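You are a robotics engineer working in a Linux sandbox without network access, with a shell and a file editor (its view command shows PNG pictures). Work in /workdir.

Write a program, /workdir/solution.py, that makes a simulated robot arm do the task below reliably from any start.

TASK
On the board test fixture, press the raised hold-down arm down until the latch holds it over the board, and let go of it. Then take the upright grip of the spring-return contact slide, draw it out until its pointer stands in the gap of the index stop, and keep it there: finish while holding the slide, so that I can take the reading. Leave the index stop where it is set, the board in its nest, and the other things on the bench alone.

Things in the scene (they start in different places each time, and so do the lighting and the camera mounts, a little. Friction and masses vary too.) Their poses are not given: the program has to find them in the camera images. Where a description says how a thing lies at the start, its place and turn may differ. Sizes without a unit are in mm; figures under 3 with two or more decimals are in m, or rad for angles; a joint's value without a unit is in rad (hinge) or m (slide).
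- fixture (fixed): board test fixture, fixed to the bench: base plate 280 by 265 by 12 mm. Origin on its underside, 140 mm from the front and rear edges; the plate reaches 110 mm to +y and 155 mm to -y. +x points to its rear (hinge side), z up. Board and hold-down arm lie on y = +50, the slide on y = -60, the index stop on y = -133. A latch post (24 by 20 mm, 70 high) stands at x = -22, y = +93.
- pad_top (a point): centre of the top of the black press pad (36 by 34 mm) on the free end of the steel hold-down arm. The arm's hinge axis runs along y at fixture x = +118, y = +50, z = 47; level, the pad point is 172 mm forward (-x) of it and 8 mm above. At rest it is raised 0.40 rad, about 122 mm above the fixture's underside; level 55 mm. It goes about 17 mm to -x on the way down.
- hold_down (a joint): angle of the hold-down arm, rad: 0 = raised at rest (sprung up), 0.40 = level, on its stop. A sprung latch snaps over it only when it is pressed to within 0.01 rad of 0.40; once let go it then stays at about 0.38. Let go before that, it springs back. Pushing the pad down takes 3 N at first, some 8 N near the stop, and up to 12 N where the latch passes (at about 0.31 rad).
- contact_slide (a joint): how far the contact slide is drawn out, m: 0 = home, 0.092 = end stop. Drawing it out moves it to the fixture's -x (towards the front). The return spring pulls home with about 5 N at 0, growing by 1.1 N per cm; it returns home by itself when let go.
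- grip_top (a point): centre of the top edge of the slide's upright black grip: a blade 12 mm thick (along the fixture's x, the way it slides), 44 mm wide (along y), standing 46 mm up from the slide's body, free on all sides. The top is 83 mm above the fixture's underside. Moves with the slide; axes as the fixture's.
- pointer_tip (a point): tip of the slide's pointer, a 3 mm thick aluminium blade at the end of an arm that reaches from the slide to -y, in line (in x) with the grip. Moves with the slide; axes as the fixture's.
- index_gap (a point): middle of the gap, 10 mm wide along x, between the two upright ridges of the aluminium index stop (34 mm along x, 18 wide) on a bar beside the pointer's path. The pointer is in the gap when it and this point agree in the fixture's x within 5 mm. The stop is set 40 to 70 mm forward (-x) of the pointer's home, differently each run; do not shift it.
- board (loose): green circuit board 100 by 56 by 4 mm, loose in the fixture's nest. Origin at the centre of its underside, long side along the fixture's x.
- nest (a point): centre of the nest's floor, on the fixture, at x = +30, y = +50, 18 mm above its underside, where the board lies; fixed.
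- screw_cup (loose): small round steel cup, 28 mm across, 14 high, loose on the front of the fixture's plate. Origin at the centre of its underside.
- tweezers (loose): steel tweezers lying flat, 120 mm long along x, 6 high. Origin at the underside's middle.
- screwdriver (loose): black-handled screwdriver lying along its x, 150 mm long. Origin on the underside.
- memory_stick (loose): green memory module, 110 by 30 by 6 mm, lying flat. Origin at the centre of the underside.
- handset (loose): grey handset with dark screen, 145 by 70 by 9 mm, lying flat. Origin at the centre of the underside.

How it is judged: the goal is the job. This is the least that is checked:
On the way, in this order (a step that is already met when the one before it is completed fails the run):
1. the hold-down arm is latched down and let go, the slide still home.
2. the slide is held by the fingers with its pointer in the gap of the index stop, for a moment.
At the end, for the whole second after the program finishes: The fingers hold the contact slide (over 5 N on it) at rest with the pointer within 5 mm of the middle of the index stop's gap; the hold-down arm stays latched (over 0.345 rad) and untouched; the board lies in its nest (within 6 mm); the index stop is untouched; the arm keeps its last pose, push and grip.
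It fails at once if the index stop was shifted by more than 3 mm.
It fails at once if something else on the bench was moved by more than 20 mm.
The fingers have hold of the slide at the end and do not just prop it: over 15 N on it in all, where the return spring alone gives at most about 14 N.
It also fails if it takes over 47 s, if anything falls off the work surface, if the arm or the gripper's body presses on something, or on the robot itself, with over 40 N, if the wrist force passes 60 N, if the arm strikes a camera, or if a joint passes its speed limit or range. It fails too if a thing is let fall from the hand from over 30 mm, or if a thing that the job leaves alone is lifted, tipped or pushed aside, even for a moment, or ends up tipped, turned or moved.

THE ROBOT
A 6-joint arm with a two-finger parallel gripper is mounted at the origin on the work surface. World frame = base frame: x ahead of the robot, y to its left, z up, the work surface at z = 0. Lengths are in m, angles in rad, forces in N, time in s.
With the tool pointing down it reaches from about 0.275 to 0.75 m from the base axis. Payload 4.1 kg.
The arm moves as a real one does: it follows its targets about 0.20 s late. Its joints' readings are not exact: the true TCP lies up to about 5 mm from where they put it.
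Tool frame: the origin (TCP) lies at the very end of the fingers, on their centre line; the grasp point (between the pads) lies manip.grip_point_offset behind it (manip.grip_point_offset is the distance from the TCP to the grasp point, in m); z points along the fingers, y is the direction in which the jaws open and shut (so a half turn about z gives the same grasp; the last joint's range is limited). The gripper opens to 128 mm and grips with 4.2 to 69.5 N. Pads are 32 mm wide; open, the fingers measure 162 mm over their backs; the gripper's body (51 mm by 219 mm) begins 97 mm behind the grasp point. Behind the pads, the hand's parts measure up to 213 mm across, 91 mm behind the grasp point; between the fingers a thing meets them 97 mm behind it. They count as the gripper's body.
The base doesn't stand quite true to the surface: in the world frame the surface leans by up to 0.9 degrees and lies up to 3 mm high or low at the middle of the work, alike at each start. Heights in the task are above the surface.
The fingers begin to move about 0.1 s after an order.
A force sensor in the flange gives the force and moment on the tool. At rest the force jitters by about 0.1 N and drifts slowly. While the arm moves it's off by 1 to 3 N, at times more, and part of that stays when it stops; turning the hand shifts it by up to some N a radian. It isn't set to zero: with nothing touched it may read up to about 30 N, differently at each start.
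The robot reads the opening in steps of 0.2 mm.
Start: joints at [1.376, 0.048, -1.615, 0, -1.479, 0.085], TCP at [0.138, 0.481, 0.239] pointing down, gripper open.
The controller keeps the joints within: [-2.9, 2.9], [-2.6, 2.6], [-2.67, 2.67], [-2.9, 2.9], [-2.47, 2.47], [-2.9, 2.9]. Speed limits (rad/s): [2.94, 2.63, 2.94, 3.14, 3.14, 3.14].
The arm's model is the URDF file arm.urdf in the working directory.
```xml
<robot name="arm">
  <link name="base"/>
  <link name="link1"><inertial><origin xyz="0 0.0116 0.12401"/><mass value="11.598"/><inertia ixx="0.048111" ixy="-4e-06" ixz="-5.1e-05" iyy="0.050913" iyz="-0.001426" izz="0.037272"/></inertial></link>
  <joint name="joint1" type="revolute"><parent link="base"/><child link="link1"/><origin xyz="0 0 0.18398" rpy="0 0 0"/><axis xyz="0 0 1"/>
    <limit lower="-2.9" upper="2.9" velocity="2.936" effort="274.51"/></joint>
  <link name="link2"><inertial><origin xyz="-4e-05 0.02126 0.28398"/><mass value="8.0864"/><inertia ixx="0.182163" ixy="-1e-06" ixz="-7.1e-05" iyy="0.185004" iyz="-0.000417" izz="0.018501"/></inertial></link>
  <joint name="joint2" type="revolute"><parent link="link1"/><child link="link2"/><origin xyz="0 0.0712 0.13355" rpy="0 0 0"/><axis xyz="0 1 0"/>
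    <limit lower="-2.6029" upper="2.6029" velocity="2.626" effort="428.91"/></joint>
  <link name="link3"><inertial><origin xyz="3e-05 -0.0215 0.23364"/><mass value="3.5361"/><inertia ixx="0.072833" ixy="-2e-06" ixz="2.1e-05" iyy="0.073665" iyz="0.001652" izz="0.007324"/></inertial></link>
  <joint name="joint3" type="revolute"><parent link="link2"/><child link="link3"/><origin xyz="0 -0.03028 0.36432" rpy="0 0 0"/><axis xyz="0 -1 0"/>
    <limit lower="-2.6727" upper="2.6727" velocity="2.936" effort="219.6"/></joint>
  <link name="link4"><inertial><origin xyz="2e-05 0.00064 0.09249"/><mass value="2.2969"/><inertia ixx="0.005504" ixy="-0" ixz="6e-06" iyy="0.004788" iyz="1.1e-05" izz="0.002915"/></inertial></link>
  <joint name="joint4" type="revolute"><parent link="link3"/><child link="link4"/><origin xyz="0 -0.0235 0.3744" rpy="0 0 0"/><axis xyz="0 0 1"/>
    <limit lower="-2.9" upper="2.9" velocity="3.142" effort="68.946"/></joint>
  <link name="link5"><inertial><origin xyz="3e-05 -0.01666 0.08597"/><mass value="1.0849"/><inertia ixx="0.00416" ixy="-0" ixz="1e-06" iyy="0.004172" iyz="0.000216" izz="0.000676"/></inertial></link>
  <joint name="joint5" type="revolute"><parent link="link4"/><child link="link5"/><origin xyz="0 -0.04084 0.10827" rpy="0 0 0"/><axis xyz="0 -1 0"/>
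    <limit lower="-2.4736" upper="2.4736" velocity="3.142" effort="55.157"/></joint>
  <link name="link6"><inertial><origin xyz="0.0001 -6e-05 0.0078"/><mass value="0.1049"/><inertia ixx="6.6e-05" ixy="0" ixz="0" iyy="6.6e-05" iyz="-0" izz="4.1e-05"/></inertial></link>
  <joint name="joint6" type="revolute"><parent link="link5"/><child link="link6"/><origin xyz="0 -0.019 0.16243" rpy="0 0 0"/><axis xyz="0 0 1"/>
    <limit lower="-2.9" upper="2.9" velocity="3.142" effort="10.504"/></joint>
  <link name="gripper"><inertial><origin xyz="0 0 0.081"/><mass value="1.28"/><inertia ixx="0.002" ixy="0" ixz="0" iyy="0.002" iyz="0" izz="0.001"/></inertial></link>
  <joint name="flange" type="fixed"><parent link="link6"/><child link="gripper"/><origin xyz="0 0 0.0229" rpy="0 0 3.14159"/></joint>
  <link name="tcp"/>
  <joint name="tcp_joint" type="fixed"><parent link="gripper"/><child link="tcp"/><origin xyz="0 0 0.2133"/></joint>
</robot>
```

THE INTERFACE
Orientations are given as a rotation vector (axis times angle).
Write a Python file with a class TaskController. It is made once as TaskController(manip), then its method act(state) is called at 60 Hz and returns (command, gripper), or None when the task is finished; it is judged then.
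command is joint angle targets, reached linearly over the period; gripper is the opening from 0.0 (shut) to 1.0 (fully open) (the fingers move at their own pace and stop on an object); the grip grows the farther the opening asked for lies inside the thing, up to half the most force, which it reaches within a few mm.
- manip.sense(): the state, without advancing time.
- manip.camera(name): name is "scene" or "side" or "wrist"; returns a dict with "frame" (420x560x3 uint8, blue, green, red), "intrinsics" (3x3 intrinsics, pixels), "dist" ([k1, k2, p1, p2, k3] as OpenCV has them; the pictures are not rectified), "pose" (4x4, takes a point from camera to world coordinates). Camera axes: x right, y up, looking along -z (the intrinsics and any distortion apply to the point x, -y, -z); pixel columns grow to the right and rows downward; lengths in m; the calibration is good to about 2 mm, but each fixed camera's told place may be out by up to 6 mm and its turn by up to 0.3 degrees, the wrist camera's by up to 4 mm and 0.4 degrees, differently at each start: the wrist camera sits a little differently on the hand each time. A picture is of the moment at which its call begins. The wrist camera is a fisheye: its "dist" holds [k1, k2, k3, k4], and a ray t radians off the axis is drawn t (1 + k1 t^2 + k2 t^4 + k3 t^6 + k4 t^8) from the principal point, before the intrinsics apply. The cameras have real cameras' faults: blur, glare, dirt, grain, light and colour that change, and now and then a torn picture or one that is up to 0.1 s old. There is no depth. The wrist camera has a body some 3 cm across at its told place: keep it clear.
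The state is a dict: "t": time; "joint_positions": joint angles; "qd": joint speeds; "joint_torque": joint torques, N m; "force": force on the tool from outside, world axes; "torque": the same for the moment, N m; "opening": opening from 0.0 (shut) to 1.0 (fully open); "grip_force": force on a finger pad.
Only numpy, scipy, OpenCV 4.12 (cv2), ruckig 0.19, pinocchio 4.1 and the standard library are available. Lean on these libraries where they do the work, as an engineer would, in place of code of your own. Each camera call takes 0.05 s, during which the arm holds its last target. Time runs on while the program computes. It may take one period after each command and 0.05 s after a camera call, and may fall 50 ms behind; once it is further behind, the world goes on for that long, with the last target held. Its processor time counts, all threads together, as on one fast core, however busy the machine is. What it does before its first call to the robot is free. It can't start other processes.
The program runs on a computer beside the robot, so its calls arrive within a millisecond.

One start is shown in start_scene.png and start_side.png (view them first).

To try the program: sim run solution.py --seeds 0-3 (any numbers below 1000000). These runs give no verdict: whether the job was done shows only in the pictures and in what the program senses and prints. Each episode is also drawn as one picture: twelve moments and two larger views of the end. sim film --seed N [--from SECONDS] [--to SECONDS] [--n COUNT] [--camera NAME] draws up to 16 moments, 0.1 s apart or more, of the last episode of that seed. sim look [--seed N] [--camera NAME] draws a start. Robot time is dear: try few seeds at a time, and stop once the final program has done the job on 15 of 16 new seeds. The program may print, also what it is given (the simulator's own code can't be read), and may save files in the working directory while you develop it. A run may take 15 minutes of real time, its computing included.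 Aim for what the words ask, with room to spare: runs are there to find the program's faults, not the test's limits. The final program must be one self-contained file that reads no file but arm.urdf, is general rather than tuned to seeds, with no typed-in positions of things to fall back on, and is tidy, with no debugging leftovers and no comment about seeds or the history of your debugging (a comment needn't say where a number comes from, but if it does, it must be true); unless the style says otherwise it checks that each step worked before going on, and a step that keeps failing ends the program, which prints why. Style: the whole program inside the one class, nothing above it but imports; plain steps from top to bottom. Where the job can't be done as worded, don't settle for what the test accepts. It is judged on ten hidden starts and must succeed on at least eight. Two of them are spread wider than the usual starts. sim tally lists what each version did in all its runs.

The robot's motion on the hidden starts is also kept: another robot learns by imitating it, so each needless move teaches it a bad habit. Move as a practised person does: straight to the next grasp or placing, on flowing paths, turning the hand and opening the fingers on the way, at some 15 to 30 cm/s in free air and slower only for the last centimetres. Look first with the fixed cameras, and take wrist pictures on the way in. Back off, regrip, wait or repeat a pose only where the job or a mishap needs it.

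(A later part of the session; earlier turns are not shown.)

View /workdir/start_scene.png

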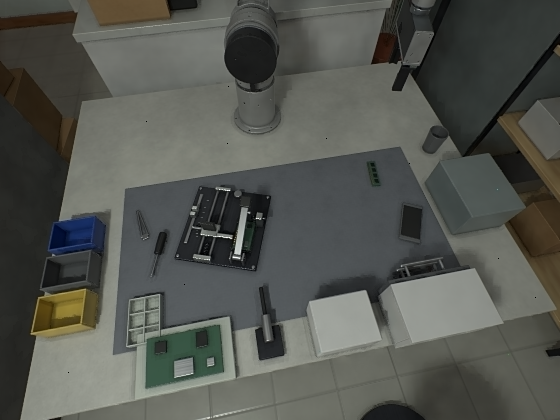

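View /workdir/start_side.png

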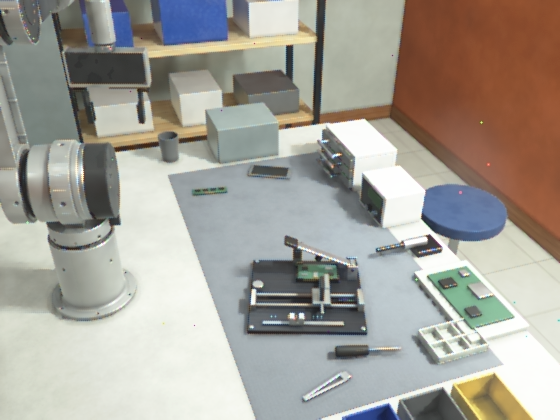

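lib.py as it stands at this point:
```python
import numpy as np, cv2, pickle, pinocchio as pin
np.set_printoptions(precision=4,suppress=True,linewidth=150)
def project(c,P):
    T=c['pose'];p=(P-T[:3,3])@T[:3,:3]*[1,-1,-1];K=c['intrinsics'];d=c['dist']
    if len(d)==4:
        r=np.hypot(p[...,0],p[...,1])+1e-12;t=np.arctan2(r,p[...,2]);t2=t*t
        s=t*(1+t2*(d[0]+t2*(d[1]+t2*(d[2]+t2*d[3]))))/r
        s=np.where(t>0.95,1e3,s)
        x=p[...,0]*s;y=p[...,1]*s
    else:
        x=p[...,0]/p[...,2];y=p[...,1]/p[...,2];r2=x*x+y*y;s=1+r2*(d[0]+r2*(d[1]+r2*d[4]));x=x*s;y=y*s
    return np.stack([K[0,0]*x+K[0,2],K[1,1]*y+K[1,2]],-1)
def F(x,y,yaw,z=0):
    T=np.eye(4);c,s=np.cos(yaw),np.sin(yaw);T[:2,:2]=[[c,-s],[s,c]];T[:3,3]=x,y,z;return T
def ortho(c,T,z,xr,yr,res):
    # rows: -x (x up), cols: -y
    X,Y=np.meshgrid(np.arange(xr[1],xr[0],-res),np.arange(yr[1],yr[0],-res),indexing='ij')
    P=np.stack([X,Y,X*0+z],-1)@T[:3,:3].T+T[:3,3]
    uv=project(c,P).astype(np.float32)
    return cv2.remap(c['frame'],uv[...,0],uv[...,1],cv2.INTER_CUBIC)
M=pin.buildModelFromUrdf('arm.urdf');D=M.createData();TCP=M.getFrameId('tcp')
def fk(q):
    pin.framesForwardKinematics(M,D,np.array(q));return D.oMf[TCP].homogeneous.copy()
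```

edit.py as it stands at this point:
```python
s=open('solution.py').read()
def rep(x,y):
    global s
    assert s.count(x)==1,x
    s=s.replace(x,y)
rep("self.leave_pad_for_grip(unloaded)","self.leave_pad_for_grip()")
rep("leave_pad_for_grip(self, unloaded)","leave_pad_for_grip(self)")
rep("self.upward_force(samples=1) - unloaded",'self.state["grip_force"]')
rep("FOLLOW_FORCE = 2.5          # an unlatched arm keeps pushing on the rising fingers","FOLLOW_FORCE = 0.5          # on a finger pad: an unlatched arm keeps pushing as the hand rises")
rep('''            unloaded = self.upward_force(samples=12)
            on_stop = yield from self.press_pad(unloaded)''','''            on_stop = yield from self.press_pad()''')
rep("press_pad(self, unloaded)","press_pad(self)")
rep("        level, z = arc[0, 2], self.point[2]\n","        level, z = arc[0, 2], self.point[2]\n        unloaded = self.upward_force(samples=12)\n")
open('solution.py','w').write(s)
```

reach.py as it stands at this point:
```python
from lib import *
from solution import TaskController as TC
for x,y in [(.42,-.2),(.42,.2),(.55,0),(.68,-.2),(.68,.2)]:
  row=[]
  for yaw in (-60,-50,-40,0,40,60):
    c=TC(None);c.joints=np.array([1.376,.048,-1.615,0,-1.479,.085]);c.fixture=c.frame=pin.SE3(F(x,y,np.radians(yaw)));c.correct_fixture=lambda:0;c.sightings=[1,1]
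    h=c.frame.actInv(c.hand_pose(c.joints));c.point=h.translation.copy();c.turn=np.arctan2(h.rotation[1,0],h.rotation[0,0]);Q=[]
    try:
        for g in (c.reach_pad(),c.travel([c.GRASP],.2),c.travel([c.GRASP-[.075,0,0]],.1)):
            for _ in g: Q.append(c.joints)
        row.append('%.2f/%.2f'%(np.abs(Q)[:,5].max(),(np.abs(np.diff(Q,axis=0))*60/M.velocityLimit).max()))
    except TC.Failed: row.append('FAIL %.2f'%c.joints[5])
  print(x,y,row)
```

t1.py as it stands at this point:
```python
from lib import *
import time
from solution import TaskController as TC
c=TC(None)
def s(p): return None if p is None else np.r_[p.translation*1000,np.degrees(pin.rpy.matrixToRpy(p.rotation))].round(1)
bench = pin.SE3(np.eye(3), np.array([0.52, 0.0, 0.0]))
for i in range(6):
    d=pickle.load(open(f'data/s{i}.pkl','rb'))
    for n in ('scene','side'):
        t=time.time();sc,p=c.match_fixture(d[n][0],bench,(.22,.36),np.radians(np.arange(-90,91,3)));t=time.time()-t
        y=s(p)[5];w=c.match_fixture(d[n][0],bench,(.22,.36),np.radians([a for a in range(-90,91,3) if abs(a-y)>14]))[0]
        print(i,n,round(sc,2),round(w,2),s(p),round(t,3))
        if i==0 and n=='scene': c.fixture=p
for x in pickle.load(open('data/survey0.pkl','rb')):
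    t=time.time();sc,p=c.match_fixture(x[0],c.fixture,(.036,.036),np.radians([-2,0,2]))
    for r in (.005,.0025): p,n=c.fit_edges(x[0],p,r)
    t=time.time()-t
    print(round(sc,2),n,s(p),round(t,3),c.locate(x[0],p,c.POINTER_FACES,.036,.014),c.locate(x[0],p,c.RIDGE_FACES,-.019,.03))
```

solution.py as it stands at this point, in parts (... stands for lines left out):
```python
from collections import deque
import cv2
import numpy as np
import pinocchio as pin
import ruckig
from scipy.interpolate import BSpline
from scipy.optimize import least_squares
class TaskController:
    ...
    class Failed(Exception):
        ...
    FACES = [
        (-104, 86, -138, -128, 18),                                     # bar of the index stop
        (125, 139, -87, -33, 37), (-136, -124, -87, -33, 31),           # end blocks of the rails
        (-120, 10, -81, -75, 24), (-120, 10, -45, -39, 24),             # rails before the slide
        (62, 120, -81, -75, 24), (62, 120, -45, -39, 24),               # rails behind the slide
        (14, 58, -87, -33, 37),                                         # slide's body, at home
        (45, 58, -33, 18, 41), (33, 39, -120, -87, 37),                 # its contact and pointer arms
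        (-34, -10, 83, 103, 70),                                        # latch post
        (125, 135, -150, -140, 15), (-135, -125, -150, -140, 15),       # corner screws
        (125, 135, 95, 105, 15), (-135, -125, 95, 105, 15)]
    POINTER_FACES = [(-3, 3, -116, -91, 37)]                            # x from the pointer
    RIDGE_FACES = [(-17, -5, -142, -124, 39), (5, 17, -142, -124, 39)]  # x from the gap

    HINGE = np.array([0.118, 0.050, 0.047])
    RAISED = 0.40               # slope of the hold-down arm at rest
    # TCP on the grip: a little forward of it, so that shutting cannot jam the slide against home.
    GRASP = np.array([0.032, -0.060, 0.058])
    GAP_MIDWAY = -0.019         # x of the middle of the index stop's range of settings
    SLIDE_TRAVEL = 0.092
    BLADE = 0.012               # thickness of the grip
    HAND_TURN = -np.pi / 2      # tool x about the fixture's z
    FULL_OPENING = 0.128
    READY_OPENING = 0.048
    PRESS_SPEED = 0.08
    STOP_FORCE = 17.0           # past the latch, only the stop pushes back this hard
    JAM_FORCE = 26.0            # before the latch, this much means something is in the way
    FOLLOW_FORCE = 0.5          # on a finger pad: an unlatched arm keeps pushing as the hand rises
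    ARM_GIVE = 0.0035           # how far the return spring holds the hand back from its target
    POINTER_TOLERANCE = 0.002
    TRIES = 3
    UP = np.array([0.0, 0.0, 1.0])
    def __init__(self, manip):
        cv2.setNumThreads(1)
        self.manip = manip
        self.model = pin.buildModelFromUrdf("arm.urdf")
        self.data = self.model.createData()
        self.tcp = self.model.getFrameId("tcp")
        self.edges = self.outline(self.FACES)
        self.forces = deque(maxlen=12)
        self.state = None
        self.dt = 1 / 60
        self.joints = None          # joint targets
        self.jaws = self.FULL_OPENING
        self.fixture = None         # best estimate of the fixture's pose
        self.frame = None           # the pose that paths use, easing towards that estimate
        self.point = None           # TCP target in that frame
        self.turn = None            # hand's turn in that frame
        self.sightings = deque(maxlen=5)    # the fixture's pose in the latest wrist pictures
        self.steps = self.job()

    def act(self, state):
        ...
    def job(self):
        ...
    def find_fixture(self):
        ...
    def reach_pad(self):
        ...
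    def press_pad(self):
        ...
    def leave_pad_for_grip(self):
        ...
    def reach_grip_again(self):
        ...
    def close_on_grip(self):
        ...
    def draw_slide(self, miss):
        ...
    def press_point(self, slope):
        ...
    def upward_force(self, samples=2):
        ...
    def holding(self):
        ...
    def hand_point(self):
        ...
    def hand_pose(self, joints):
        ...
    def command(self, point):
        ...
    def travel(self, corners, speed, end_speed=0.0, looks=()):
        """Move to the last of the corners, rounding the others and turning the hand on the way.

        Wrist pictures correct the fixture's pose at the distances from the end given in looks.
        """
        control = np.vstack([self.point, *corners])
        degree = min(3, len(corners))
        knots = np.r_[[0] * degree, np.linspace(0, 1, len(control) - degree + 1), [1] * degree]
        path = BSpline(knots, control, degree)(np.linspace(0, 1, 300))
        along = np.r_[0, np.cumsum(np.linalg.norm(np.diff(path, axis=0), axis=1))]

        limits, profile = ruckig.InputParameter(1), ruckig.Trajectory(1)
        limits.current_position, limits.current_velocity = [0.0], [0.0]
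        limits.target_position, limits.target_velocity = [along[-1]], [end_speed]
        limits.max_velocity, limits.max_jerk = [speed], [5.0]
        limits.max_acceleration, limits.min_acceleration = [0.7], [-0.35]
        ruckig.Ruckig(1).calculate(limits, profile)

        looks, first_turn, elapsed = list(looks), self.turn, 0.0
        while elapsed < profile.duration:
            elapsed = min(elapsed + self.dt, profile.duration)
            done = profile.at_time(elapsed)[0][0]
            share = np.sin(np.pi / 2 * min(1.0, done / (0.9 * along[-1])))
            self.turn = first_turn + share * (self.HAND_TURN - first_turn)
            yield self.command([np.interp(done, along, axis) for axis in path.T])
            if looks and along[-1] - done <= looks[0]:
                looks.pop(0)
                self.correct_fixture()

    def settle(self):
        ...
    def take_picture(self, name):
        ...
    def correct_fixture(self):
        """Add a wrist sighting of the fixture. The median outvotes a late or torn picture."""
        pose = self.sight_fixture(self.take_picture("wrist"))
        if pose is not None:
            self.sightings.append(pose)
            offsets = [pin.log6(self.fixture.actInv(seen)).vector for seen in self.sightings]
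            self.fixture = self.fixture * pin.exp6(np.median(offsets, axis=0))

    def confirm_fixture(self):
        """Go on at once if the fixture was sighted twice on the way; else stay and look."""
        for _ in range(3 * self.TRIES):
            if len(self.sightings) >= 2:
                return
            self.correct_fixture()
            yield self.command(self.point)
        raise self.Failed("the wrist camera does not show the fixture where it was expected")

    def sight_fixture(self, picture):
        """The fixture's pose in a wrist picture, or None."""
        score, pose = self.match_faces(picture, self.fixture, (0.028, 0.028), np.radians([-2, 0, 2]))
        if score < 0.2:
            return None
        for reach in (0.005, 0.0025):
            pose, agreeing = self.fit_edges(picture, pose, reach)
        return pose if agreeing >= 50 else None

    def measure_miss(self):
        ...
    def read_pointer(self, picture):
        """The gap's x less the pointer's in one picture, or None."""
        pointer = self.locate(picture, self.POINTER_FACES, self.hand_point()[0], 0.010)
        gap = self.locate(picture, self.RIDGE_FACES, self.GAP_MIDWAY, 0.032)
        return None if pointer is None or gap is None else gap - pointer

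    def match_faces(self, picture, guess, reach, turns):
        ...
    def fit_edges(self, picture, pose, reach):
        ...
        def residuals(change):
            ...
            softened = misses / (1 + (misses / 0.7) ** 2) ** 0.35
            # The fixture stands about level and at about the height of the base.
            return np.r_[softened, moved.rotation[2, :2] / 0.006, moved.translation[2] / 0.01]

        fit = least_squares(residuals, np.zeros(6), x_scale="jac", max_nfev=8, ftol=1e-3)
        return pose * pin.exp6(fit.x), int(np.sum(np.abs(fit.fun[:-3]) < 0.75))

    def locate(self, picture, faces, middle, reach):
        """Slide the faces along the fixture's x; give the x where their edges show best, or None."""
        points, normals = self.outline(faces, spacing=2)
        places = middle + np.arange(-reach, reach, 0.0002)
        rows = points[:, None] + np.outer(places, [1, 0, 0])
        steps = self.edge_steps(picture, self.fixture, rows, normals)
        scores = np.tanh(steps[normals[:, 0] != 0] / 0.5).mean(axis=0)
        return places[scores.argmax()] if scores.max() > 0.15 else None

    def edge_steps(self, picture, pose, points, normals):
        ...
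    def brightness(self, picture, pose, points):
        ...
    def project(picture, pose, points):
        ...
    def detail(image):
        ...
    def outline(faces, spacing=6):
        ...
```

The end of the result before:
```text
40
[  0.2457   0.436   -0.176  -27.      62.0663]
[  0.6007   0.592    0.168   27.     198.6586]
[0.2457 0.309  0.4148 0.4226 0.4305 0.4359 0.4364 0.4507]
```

```bash
cd /workdir; python3 -c "
from lib import *
from solution import TaskController as TC
class Mn:
    def camera(s,n): return s.c
m=Mn();c=TC(m);b=pickle.load(open('data/s0.pkl','rb'))['scene'][0];R=[]
for i,f in enumerate(open('looks.txt').read().split()):
    m.c=dict(b,frame=cv2.imread(f));s,p=c.match_faces(c.take_picture(''),pin.SE3(np.eye(3),np.array([.52,0,0])),(.25,.4),np.radians(np.arange(-90,91,3)))
    im=m.c['frame'].copy();uv=c.project(m.c,p,np.array([[.14,.11,.012],[.14,-.155,.012],[-.14,-.155,.012],[-.14,.11,.012]]));cv2.polylines(im,[np.int32(uv)],True,(0,0,255))
    R.append((s,100+i,im));print(100+i,'%.2f'%s,p.translation[:2],round(np.degrees(pin.rpy.matrixToRpy(p.rotation)[2])))
R.sort(key=lambda r:r[0]);cv2.imwrite('w.png',np.hstack([cv2.resize(r[2][120:340,120:400],None,fx=2.4,fy=2.4,interpolation=cv2.INTER_CUBIC) for r in R[:3]]))"
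```

View /workdir/w.png

```text
100 0.41 [0.5   0.124] -21
101 0.56 [ 0.572 -0.032] 0
102 0.44 [ 0.468 -0.076] -6
103 0.60 [ 0.58  -0.124] 18
104 0.47 [0.496 0.02 ] -18
105 0.48 [0.584 0.032] 0
106 0.58 [ 0.576 -0.04 ] 0
107 0.43 [ 0.472 -0.084] 12
108 0.51 [0.52  0.008] -12
109 0.52 [0.5   0.092] -12
110 0.56 [0.552 0.024] 3
111 0.45 [ 0.436 -0.136] 3
112 0.53 [0.556 0.032] -27
113 0.31 [ 0.48 -0.14] 3
114 0.52 [ 0.568 -0.176] 9
115 0.52 [0.56  0.064] 18
116 0.52 [0.592 0.116] 21
117 0.52 [0.516 0.056] -6
118 0.42 [0.532 0.168] -18
119 0.47 [ 0.576 -0.02 ] -18
120 0.25 [ 0.46  -0.172] 12
121 0.52 [ 0.524 -0.08 ] 0
122 0.56 [ 0.544 -0.08 ] -15
123 0.46 [ 0.484 -0.068] -12
124 0.58 [0.496 0.132] 12
125 0.54 [0.54  0.136] -15
126 0.52 [0.524 0.024] 24
127 0.59 [0.532 0.064] 21
128 0.48 [ 0.472 -0.008] -6
129 0.44 [ 0.556 -0.124] 21
130 0.57 [ 0.548 -0.028] -6
131 0.49 [ 0.592 -0.032] -12
132 0.51 [0.52  0.112] 18
133 0.56 [ 0.544 -0.032] 3
134 0.50 [ 0.516 -0.064] 15
135 0.50 [ 0.492 -0.02 ] 27
136 0.50 [ 0.54  -0.152] -6
137 0.50 [ 0.472 -0.144] 6
138 0.55 [0.488 0.   ] 21
139 0.49 [ 0.44  -0.028] -21
```

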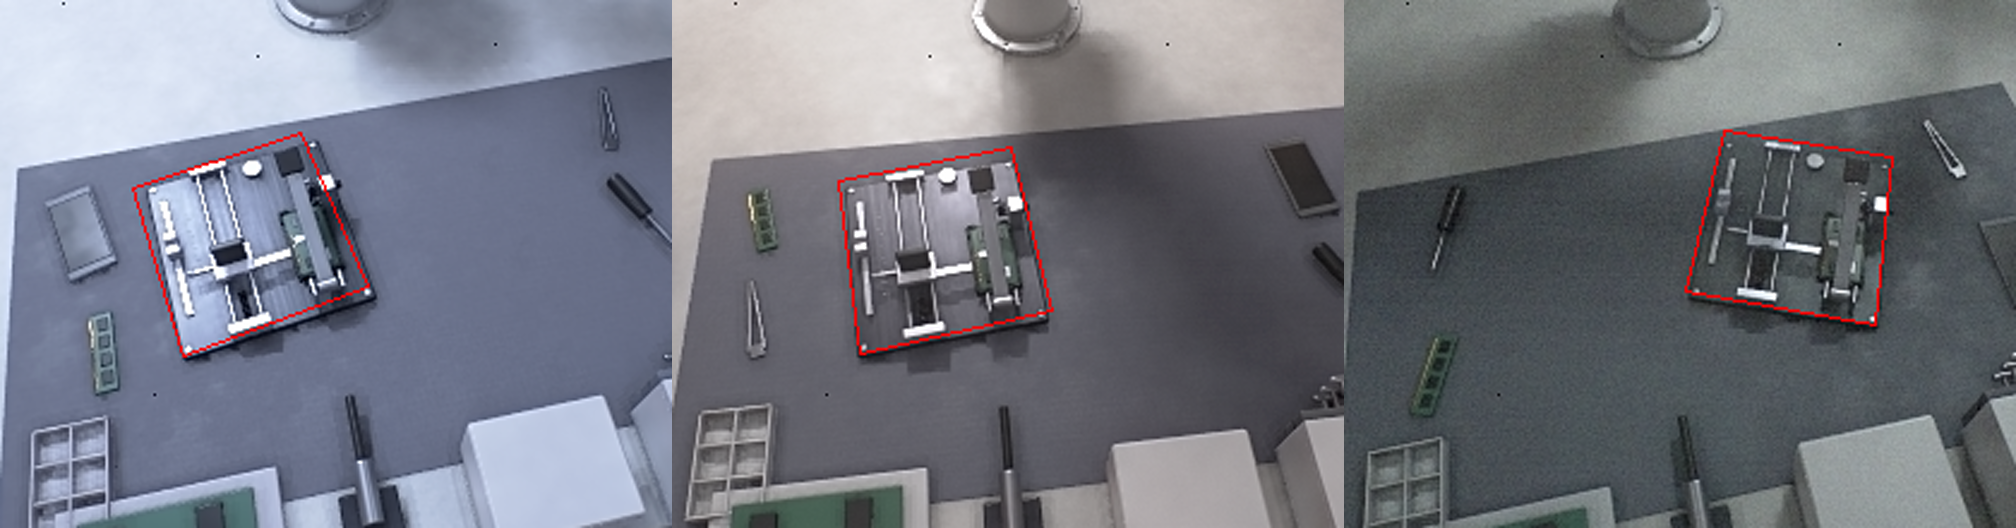

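```bash
cd /workdir; cat > edit.py <<'E'
s=open('solution.py').read()
def rep(x,y):
    global s
    assert s.count(x)==1,x
    s=s.replace(x,y)
rep('''axis=1))]

        limits''','''axis=1))]

        # The turn is all but done at nine tenths of the way; a long one slows the travel down.
        first_turn, turn, turn_length = self.turn, self.HAND_TURN - self.turn, 0.9 * along[-1]
        speed = min(speed, self.TURN_RATE * turn_length / max(abs(turn), 1e-6))

        limits'''.replace("all but done","done"))
rep("looks, first_turn, elapsed = list(looks), self.turn, 0.0","looks, elapsed = list(looks), 0.0")
rep('''            share = np.sin(np.pi / 2 * min(1.0, done / (0.9 * along[-1])))
            self.turn = first_turn + share * (self.HAND_TURN - first_turn)
''','''            share = min(1.0, done / turn_length)
            self.turn = first_turn + turn * (5 * share - share ** 5) / 4
''')
rep("    FULL_OPENING =","    TURN_RATE = 1.7             # most that the hand turns per second, on average over a move\n    FULL_OPENING =")
rep("(0.028, 0.028)","(0.040, 0.028)")
open('solution.py','w').write(s)
E
python3 edit.py; python3 reach.py; cat solution.py hook.py > dev.py; for s in 120 113 118 139; do sim run dev.py --seeds $s; done | tee out.txt; python3 ana.py $(awk '/tag/{print $2}' out.txt)
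```

View /workdir/w.png

```text
0.42 -0.2 ['2.49/0.53', '2.32/0.51', '2.15/0.48', '1.44/0.37', '0.77/0.35', '0.52/0.36']
0.42 0.2 ['FAIL 2.87', 'FAIL 2.88', 'FAIL 2.88', '2.25/0.55', '1.52/0.50', '1.13/0.37']
0.55 0 ['2.84/0.52', '2.67/0.51', '2.50/0.51', '1.80/0.41', '1.07/0.27', '0.70/0.25']
0.68 -0.2 ['2.54/0.39', '2.36/0.37', '2.19/0.35', '1.47/0.26', '0.73/0.25', '0.37/0.26']
0.68 0.2 ['FAIL 2.87', 'FAIL 2.88', '2.72/0.50', '2.03/0.41', '1.30/0.27', '0.93/0.23']
seed 120: ran (9.25 s)
  peaks (forces smoothed over 0.04 s; joint_speed as a share of its limit): {'wrist_N': 31.77, 'joint_speed': 0.31}
  printed:
    2.63 sight [481.2, -169.5, 0.2, 0.0, -0.3, 7.2] at [-48.  74. 209.]
    2.78 sight [481.0, -169.1, 1.1, 0.0, -0.3, 7.1] at [-42.  55. 185.]
    2.90 sight [481.8, -168.6, -0.1, 0.0, -0.1, 7.1] at [-41.  51. 166.]
    3.02 sight [481.8, -168.2, -0.8, -0.1, -0.1, 7.2] at [-41.  50. 152.]
    5.75 sight [481.3, -168.4, 1.6, -0.1, -0.0, 7.2] at [ -5. -15. 124.]
    5.90 sight [480.6, -168.5, 1.9, -0.0, -0.1, 7.2] at [ 16. -40. 121.]
    6.03 sight [485.0, -173.3, 2.5, -0.0, 0.0, 7.2] at [ 30. -57. 107.]
    6.20 sight [478.9, -169.2, 4.4, 0.1, 0.2, 7.3] at [ 32. -60.  81.]
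       pointer None
       pointer None
       pointer None
       pointer None
       pointer None
       pointer None
       pointer None
       pointer None
       pointer None
       pointer None
       pointer None
       pointer None
    Stopped: the wrist camera does not show the pointer and the index stop
    tag 91538
seed 120 drawn, picture: /workdir/pics/film_17_120.png
1 run
seed 113: ran (9.63 s)
  peaks (forces smoothed over 0.04 s; joint_speed as a share of its limit): {'wrist_N': 32.98, 'joint_speed': 0.33}
  printed:
    2.48 sight None at [-49.  71. 208.]
    2.62 sight [483.6, -155.5, 0.6, 0.1, -0.2, 5.2] at [-43.  55. 186.]
    2.73 sight [483.7, -155.3, 0.7, -0.0, -0.1, 5.3] at [-41.  51. 167.]
    2.85 sight [483.7, -154.9, 0.6, 0.2, -0.2, 5.1] at [-41.  50. 153.]
    5.65 sight [483.9, -155.2, 1.8, -0.1, -0.1, 5.2] at [ -5. -15. 124.]
    5.80 sight [483.6, -155.4, 1.8, -0.1, -0.1, 5.1] at [ 16. -40. 121.]
    5.93 sight [483.4, -155.4, 1.7, 0.0, -0.2, 5.1] at [ 30. -57. 107.]
    6.10 sight [482.9, -155.1, 1.9, 0.2, -0.3, 5.3] at [ 32. -60.  81.]
       pointer -56.3
       pointer -56.3
       pointer 0.4
       pointer 0.5
    Holding the slide, pointer 0.5 mm from the middle of the gap.
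    tag 55514
seed 113 drawn, picture: /workdir/pics/film_18_113.png
1 run
seed 118: ran (9.05 s)
  peaks (forces smoothed over 0.04 s; joint_speed as a share of its limit): {'wrist_N': 28.8, 'joint_speed': 0.5}
  printed:
    1.97 sight [531.2, 153.0, 0.8, -0.1, -0.1, -14.5] at [-58.  58. 212.]
    2.10 sight [530.9, 153.5, 1.2, 0.1, -0.1, -14.3] at [-45.  52. 188.]
    2.23 sight [531.6, 153.5, -0.3, 0.2, -0.2, -14.2] at [-41.  50. 166.]
    2.35 sight [531.1, 153.7, 0.2, 0.2, -0.2, -14.2] at [-41.  50. 152.]
    4.98 sight [531.0, 152.7, 2.1, 0.2, -0.3, -14.1] at [ -5. -15. 125.]
    5.13 sight [531.0, 152.8, 1.3, -0.1, -0.4, -14.0] at [ 16. -40. 122.]
    5.27 sight [531.1, 152.9, 1.4, -0.0, -0.4, -14.1] at [ 30. -57. 107.]
    5.43 sight [531.3, 152.9, 1.4, -0.0, -0.5, -14.0] at [ 32. -60.  81.]
       pointer -63.0
       pointer -63.0
       pointer -0.4
       pointer -0.4
    Holding the slide, pointer 0.4 mm from the middle of the gap.
    tag 44229
seed 118 drawn, picture: /workdir/pics/film_19_118.png
1 run
seed 139: ran (9.28 s)
  peaks (forces smoothed over 0.04 s; joint_speed as a share of its limit): {'wrist_N': 31.9, 'joint_speed': 0.49}
  printed:
    2.15 sight [474.2, -35.0, 2.7, 0.0, 0.1, -20.7] at [-58.  62. 209.]
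    2.28 sight [474.4, -35.2, 2.5, 0.1, 0.1, -20.6] at [-45.  53. 186.]
    2.40 sight [474.7, -35.4, 2.3, 0.1, 0.2, -20.5] at [-42.  50. 167.]
    2.52 sight [474.8, -35.7, 1.4, 0.0, 0.2, -20.5] at [-41.  50. 153.]
    5.40 sight [474.9, -36.0, 3.1, 0.5, -0.1, -20.1] at [ -5. -15. 124.]
    5.55 sight [474.8, -36.6, 1.9, -0.1, -0.2, -20.2] at [ 16. -40. 121.]
    5.68 sight [475.0, -36.2, 2.1, -0.2, -0.3, -20.3] at [ 30. -57. 107.]
    5.85 sight [474.5, -36.5, 2.5, 0.2, -0.4, -20.2] at [ 32. -60.  81.]
       pointer -43.6
       pointer -43.6
       pointer 0.3
       pointer 0.3
    Holding the slide, pointer 0.3 mm from the middle of the gap.
    tag 86851
seed 139 drawn, picture: /workdir/pics/film_20_139.png
1 run
91538 coarse 0.25 [-13.  -4.  -2.] stop z 56.2 hop touch 0.0 hand 31.6 ptr   34.0 0.69/0.19 gap    3.8 0.11/0.09 grip 35 qd 0.001
55514 coarse 0.36 [-12.   7.  -2.] stop z 55.6 hop touch 0.0 hand -22.9 ptr  -23.5 0.86/0.12 gap  -23.0 0.91/0.47 grip 35 qd 0.002
44229 coarse 0.42 [-15.  -1.  -1.] stop z 58.0 hop touch 0.0 hand -29.2 ptr  -27.6 0.71/0.07 gap  -28.0 0.49/0.30 grip 35 qd 0.003
86851 coarse 0.50 [-11.   4.  -2.] stop z 54.4 hop touch 0.0 hand -10.1 ptr   -8.9 0.90/0.22 gap   -8.6 0.81/0.51 grip 35 qd 0.002
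```

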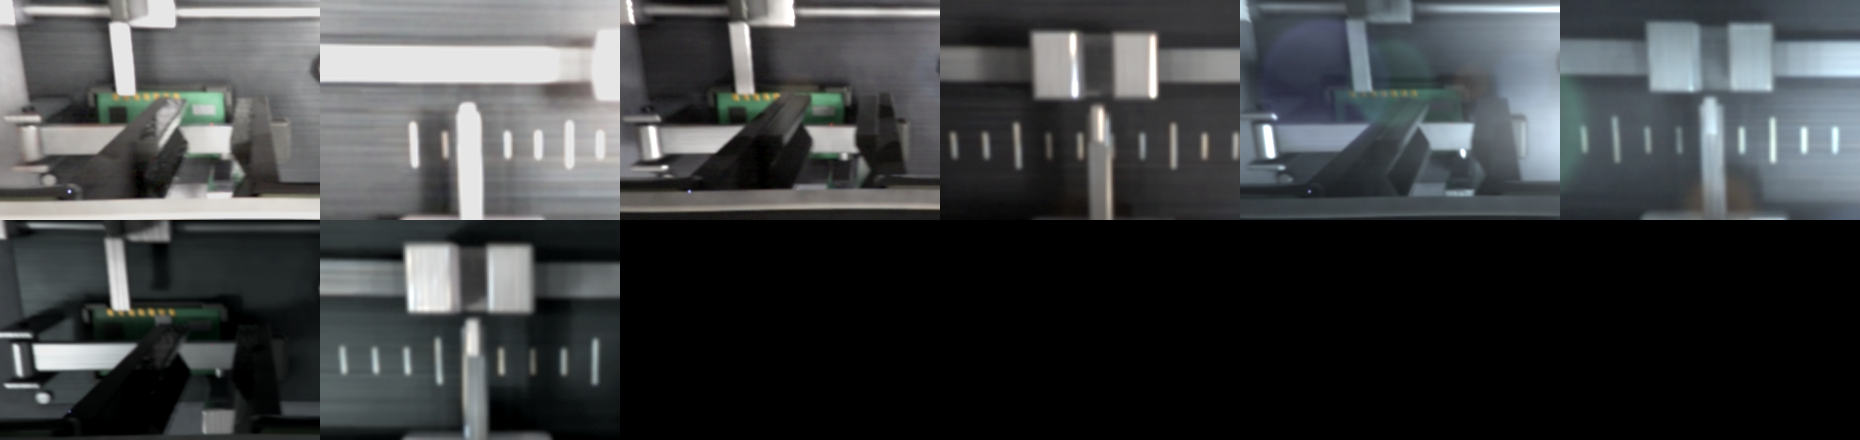

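```bash
cd /workdir; python3 -c "
from lib import *
log,pics=pickle.load(open('data/run_91538.pkl','rb'));print([(round(p[0],2),p[1]) for p in pics]);Fx=log[-1][3]
W=[p[2] for p in pics if p[1]=='wrist']
top=np.hstack([W[i]['frame'] for i in (5,7,9)])
o=lambda c,z:ortho(c,Fx,z,(-.2,.2),(-.2,.2),.4/560)[:560,:560]
bot=np.hstack([o(pics[0][2],.027),o(pics[2][2],.027),cv2.resize(W[9]['frame'][60:200,260:400],None,fx=4,fy=4,interpolation=cv2.INTER_CUBIC)])
cv2.imwrite('w.png',np.vstack([top,bot]));print(W[9]['frame'][100:146:3,288:360:3,1])"
```

View /workdir/w.png

```text
[(0.0, 'scene'), (0.07, 'scene'), (0.13, 'side'), (2.63, 'wrist'), (2.78, 'wrist'), (2.9, 'wrist'), (3.02, 'wrist'), (5.75, 'wrist'), (5.9, 'wrist'), (6.03, 'wrist'), (6.2, 'wrist'), (7.15, 'wrist'), (7.22, 'wrist'), (7.28, 'wrist'), (7.35, 'wrist'), (7.42, 'wrist'), (7.48, 'wrist'), (7.55, 'wrist'), (7.62, 'wrist'), (7.68, 'wrist'), (7.75, 'wrist'), (7.82, 'wrist'), (7.88, 'wrist')]
[[205 209 216 216 221 220 225 227 229 233 235 236 238 239 240 245 247 250 251 254 254 255 255 255]
 [205 209 217 217 225 227 228 231 236 237 239 240 241 242 245 248 251 255 255 255 255 255 255 255]
 [191 195 202 205 255 255 255 255 255 255 255 255 255 255 255 255 255 255 255 255 255 255 255 255]
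 [147 147 153 195 255 255 255 255 255 255 255 255 255 255 255 255 255 255 255 255 255 255 255 255]
 [130 134 142 215 255 255 255 255 255 255 255 255 255 255 255 255 255 255 255 255 255 255 255 255]
 [238 226 230 246 255 255 255 255 255 255 255 255 242 248 252 255 255 255 255 255 255 255 255 255]
 [242 231 236 255 255 255 255 255 255 255 255 255 237 244 251 255 255 255 255 255 255 255 255 255]
 [237 224 230 255 255 255 255 255 255 255 255 255 233 240 249 255 255 255 255 255 255 255 255 255]
 [240 229 234 255 255 255 255 255 255 255 255 255 235 242 252 255 255 255 255 255 255 255 255 255]
 [233 220 228 255 255 255 255 255 255 255 255 255 233 242 251 255 255 255 255 255 255 255 255 255]
 [186 175 185 255 255 255 255 255 255 255 255 255 236 245 252 255 255 255 255 255 255 255 255 255]
 [114 123 133 238 255 255 255 255 255 255 255 255 242 247 254 255 255 255 255 255 255 255 255 255]
 [114 123 132 218 255 255 255 255 255 255 255 255 237 239 248 255 255 255 255 255 255 255 255 255]
 [144 147 156 193 251 255 255 255 255 255 255 206 199 202 208 217 246 255 255 255 255 255 255 255]
 [150 158 170 178 185 186 189 189 187 183 189 192 196 208 223 234 240 245 249 251 254 255 255 255]
 [166 173 186 191 199 200 197 198 202 203 210 213 218 226 234 242 248 250 252 255 255 255 255 255]]
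```

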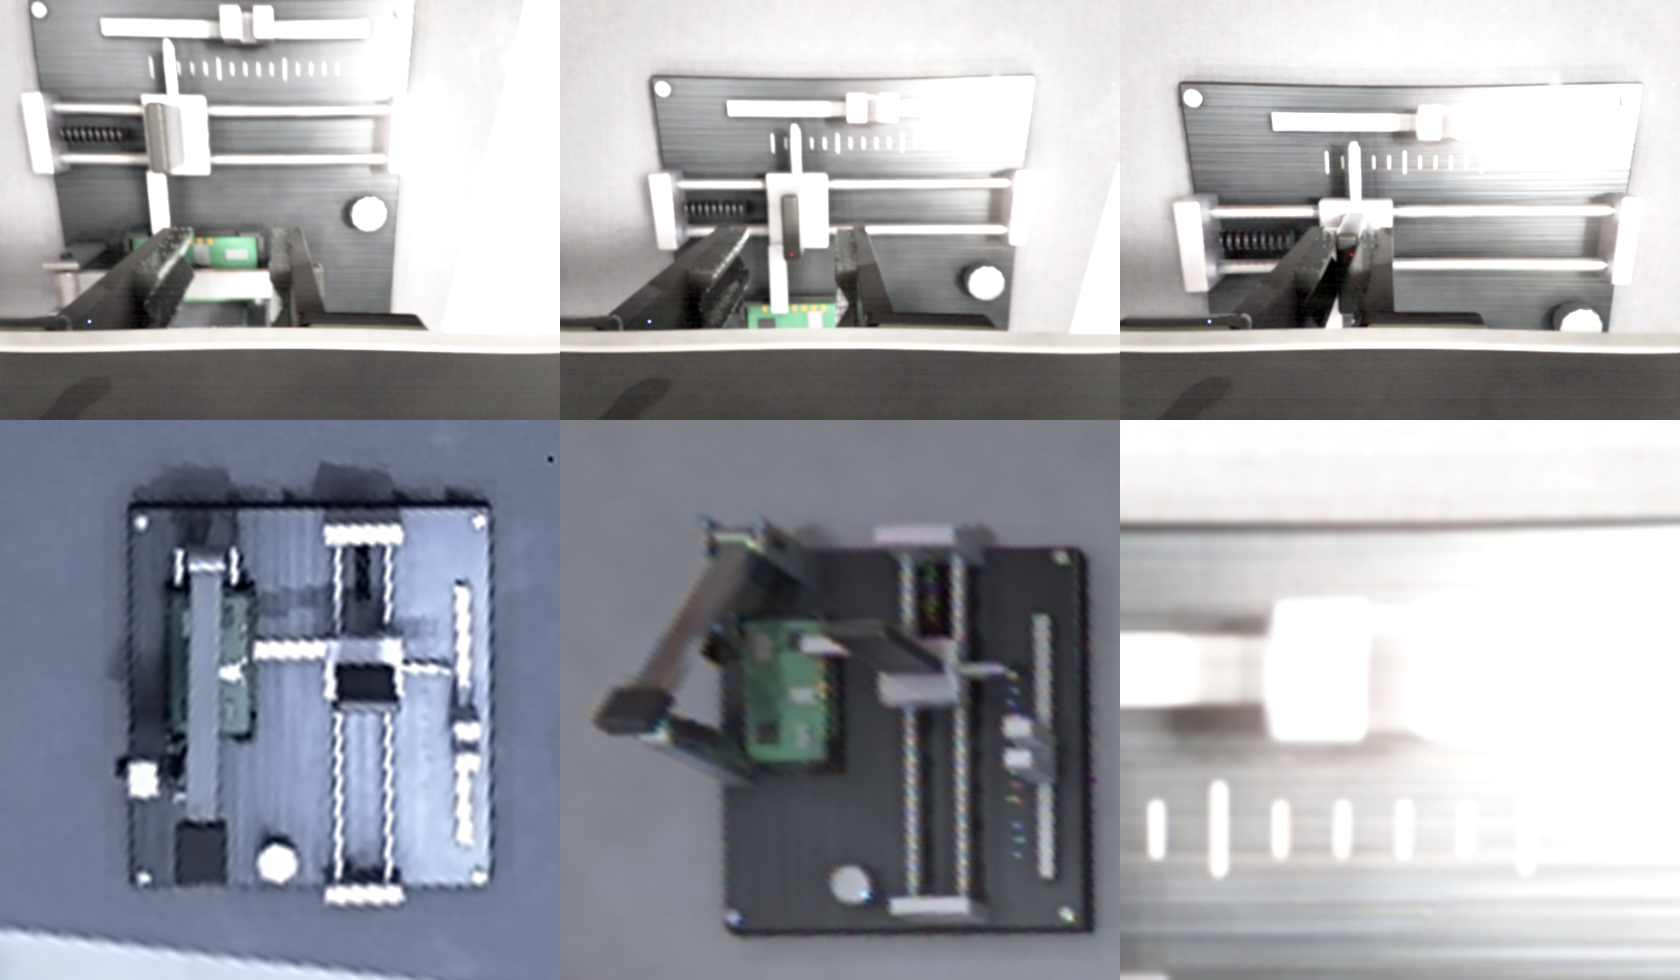

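```bash
cd /workdir; cat > edit.py <<'E'
s=open('solution.py').read()
def rep(x,y):
    global s
    assert s.count(x)==1,x
    s=s.replace(x,y)
rep("# x from the gap\n","# x from the gap\n    SCALE_FACES = [(x - 1, x + 1, -112, -104, 12) for x in range(-84, 57, 10)]  # marks on the plate\n")
rep("        self.steps = self.job()","        self.gaps = []              # the gap's x on the fixture, from the pictures on the way in\n        self.steps = self.job()")
a=s.index("        pose = self.sight_fixture(self.take");b=s.index("    def confirm_fixture")
s=s[:a]+'''        picture = self.take_picture("wrist")
        pose = self.sight_fixture(picture)
        if pose is None:
            return
        self.sightings.append(pose)
        offsets = [pin.log6(self.fixture.actInv(seen)).vector for seen in self.sightings]
        self.fixture = self.fixture * pin.exp6(np.median(offsets, axis=0))
        gap = self.locate(picture, pose, self.RIDGE_FACES, self.GAP_MIDWAY, self.GAP_REACH)
        if gap is not None:
            self.gaps.append(gap)

'''+s[b:]
a=s.index("        pointer = self.locate(");b=s.index("        return None if pointer is None")
s=s[:a]+'''        pointer = self.locate(picture, self.fixture, self.POINTER_FACES, self.hand_point()[0], 0.009)
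        gap = self.locate(picture, self.fixture, self.RIDGE_FACES, self.GAP_MIDWAY, self.GAP_REACH)
        if gap is None and self.gaps:
            # Glare hides the stop: take its place from the way in, lined up by the scale's marks.
            shift = self.locate(picture, self.fixture, self.SCALE_FACES, 0.0, 0.0045)
            gap = None if shift is None else np.median(self.gaps) + shift
'''+s[b:]
rep("    SLIDE_TRAVEL =","    GAP_REACH = 0.032           # how far to either side of that the gap is looked for\n    SLIDE_TRAVEL =")
rep("def locate(self, picture, faces","def locate(self, picture, pose, faces")
rep("self.edge_steps(picture, self.fixture, rows","self.edge_steps(picture, pose, rows")
rep("give the x where their edges show best, or None","give the x where their edges clearly show best, or None")
rep('''!= 0] / 0.5).mean(axis=0)
        return places[scores.argmax()] if scores.max() > 0.15 else None''','''!= 0] / 0.4).mean(axis=0)
        best = places[scores.argmax()]
        rival = scores[np.abs(places - best) > 0.003].max()
        return best if scores.max() > max(0.12, 1.4 * rival) else None''')
open('solution.py','w').write(s)
E
python3 edit.py
cat > t2.py <<'E'
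from lib import *
import glob
from solution import TaskController as TC
class Mn:
    def camera(s,n): return s.c
m=Mn()
r=lambda v:None if v is None else round(float(v)*1000,1)
for f in sorted(glob.glob('data/run_*')):
  log,pics=pickle.load(open(f,'rb'));tg=[l[0]['t'] for l in log if l[0]['grip_force']<25][-1];S={l[0]['t']:l[0] for l in log}
  for mean in (None,200,300):
    c=TC(m);W=[p for p in pics if p[1]=='wrist'];c.fixture=pin.SE3(W[0][3]);o=[];o2=[]
    g=1 if mean is None else mean/W[-1][2]['frame'][:230].mean()
    for t,n,p,_ in W:
        m.c=dict(p,frame=np.uint8(np.clip(p['frame']*float(g),0,255)));c.state=S[t];c.frame=c.fixture
        if t<tg: c.correct_fixture()
        else:
            P=c.take_picture('');o.append(r(c.read_pointer(P)));c.GAP_MIDWAY=5.;o2.append(r(c.read_pointer(P)));del c.GAP_MIDWAY
    print(f[9:14],mean,len(c.sightings),[r(x) for x in c.gaps],'direct',o[0],o[-1],'fallback',o2[0],o2[-1])
E
python3 t2.py
cat > t3.py <<'E'
from lib import *
import glob
from solution import TaskController as TC
class Mn:
    def camera(s,n): return s.c
m=Mn();c=TC(m);cs=[]
for f in sorted(glob.glob('data/run_*')):
  log,pics=pickle.load(open(f,'rb'));cs.append((pics[0][2],np.degrees(np.arctan2(log[-1][3][1,0],log[-1][3][0,0]))))
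  if '91538' in f: side=(pics[2][2],cs[-1][1])
cs.append(side)
for i,y in enumerate((-23.4,21.5,-20,4,-20,-11)): cs.append((pickle.load(open(f'data/s{i}.pkl','rb'))['side'][0],y))
B=pin.SE3(np.eye(3),np.array([.52,0,0]))
for a,b in ((.8,3),(.6,2),(.6,1.4),(.8,1.6)):
    c.detail=lambda I:(cv2.GaussianBlur(I,(0,0),a)-cv2.GaussianBlur(I,(0,0),b))*3/b;R=[]
    for p,y in cs:
        m.c=p;P=c.take_picture('');A=np.arange(-90,91,3);s,q=c.match_faces(P,B,(.25,.4),np.radians(A[abs(A-y)<10]))
        R.append((s,c.match_faces(P,B,(.25,.4),np.radians(A[abs(A-y)>=10]))[0],np.degrees(pin.rpy.matrixToRpy(q.rotation)[2])-y))
    print(a,b);print(np.array(R).T.round(2))
E
python3 t3.py
```

```text
09364 None 5 [-11.2, -10.8, -10.2, -14.6] direct -44.2 -0.5 fallback -45.1 -0.8
09364 200 5 [-11.2, -11.4, -10.8] direct -45.3 -0.6 fallback -45.3 -0.7
09364 300 5 [-11.6, -11.6, -11.0] direct -45.8 0.1 fallback -45.8 -1.0
20197 None 5 [-20.6, -19.8, -19.4] direct -55.5 -0.1 fallback -55.0 0.4
20197 200 5 [-20.6, -20.4] direct -55.9 -0.5 fallback -55.9 -0.7
20197 300 5 [-22.2, -19.4] direct -56.1 -0.2 fallback -56.1 -0.9
26702 None 5 [-8.2, -10.8, -12.6, -8.4, -8.4] direct -41.7 0.5 fallback -41.8 0.6
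26702 200 5 [-8.6, -10.2, -12.2, -8.6, -9.0] direct -41.7 0.5 fallback -42.4 -0.0
26702 300 5 [] direct None 1.2 fallback None None
27139 None 5 [-4.4, -4.2, -4.0] direct -39.6 0.3 fallback -39.5 0.8
27139 200 5 [-3.8, -3.6] direct -39.5 0.3 fallback -39.1 1.1
27139 300 5 [-4.4] direct None 0.6 fallback None 0.6
44229 None 5 [-27.6, -27.6, -27.4, -27.6] direct -63.0 -0.4 fallback -62.7 0.3
44229 200 5 [-27.4, -26.8, -27.0] direct -62.9 -0.5 fallback -62.0 0.8
44229 300 5 [-27.8] direct None -0.3 fallback None -0.2
55514 None 5 [-22.8, -22.4, -22.2, -22.4] direct -56.3 0.5 fallback -55.8 1.0
55514 200 5 [-22.6, -22.6, -21.4, -20.8] direct -55.2 0.8 fallback -55.2 1.3
55514 300 5 [-21.2] direct None 2.0 fallback None 2.0
70376 None 5 [-30.0, -30.0, -30.4] direct -64.6 0.3 fallback -64.5 0.6
70376 200 5 [-30.2, -26.6] direct -62.5 0.7 fallback -62.5 2.2
70376 300 5 [] direct None None fallback None None
86851 None 5 [-8.6, -8.2, -8.0] direct -43.6 0.3 fallback -44.3 0.0
86851 200 5 [-8.6, -8.4, -8.6] direct -44.0 -0.6 fallback -44.3 -0.6
86851 300 5 [] direct -43.4 None fallback None None
90547 None 5 [-19.8, -19.0, -18.8, -18.8] direct -53.9 0.1 fallback -53.9 -0.1
90547 200 5 [-18.0, -17.2, -17.2] direct -51.6 0.5 fallback -51.6 2.0
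90547 300 5 [] direct None None fallback None None
91538 None 5 [-17.4] direct -52.7 -52.7 fallback -52.7 -52.7
91538 200 5 [-17.4] direct -52.7 -52.7 fallback -52.7 -52.7
91538 300 5 [] direct None None fallback None None
92783 None 5 [-20.6, -20.8, -20.8, -21.0, -21.0, -21.0] direct -56.5 -0.2 fallback -56.5 -0.8
92783 200 5 [-20.6, -20.6, -21.2, -20.8, -21.2] direct -56.2 -0.5 fallback -56.2 -0.5
92783 300 5 [-21.4, -20.6] direct -56.1 -0.8 fallback -56.1 -0.8
98033 None 5 [-13.0, -12.8, -12.8] direct -48.3 -0.2 fallback -49.0 -0.3
98033 200 5 [-13.2, -13.4, -13.0] direct -48.4 -0.7 fallback -48.9 -0.7
98033 300 5 [-14.6] direct -48.0 -2.2 fallback -49.9 -2.2
0.8 3
[[ 0.56  0.56  0.54  0.6   0.42  0.36  0.51  0.5   0.46  0.25  0.49  0.47  0.42  0.45  0.41  0.32  0.22  0.4   0.35]
 [ 0.21  0.23  0.23  0.2   0.19  0.25  0.24  0.3   0.24  0.24  0.19  0.27  0.21  0.18  0.21  0.21  0.18  0.19  0.18]
 [ 1.72 -0.56 -1.14 -0.6   2.05  0.85  0.06 -0.78  1.9   1.82 -1.45  0.91  1.82 -0.6  -0.5  -1.    2.   -1.    2.  ]]
0.6 2
[[ 0.52  0.54  0.51  0.56  0.4   0.36  0.48  0.48  0.45  0.2   0.48  0.47  0.38  0.37  0.35  0.28  0.2   0.32  0.29]
 [ 0.17  0.2   0.22  0.16  0.16  0.23  0.2   0.25  0.22  0.22  0.16  0.23  0.21  0.18  0.21  0.19  0.15  0.16  0.17]
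 [ 1.72 -0.56 -1.14 -0.6   2.05  0.85  0.06 -0.78 -1.1   1.82 -1.45  0.91  1.82 -0.6  -0.5  -1.    2.   -1.    2.  ]]
0.6 1.4
[[ 0.48  0.52  0.48  0.53  0.37  0.36  0.45  0.45  0.44  0.19  0.46  0.45  0.36  0.33  0.31  0.25  0.19  0.28  0.25]
 [ 0.16  0.19  0.22  0.15  0.14  0.22  0.2   0.21  0.21  0.19  0.16  0.22  0.19  0.19  0.2   0.17  0.15  0.16  0.15]
 [ 1.72 -0.56 -1.14 -0.6   2.05  0.85  0.06 -0.78 -1.1  -1.18 -1.45  0.91  1.82 -0.6  -0.5   2.    2.   -1.    2.  ]]
0.8 1.6
[[ 0.55  0.55  0.53  0.59  0.41  0.37  0.5   0.49  0.47  0.2   0.5   0.49  0.4   0.38  0.36  0.28  0.2   0.34  0.29]
 [ 0.17  0.2   0.22  0.16  0.17  0.23  0.2   0.25  0.22  0.23  0.17  0.24  0.22  0.19  0.22  0.2   0.15  0.17  0.17]
 [ 1.72 -0.56 -1.14 -0.6   2.05  0.85  0.06 -0.78 -1.1   1.82 -1.45  0.91  1.82 -0.6  -0.5  -1.    2.   -1.    2.  ]]
```

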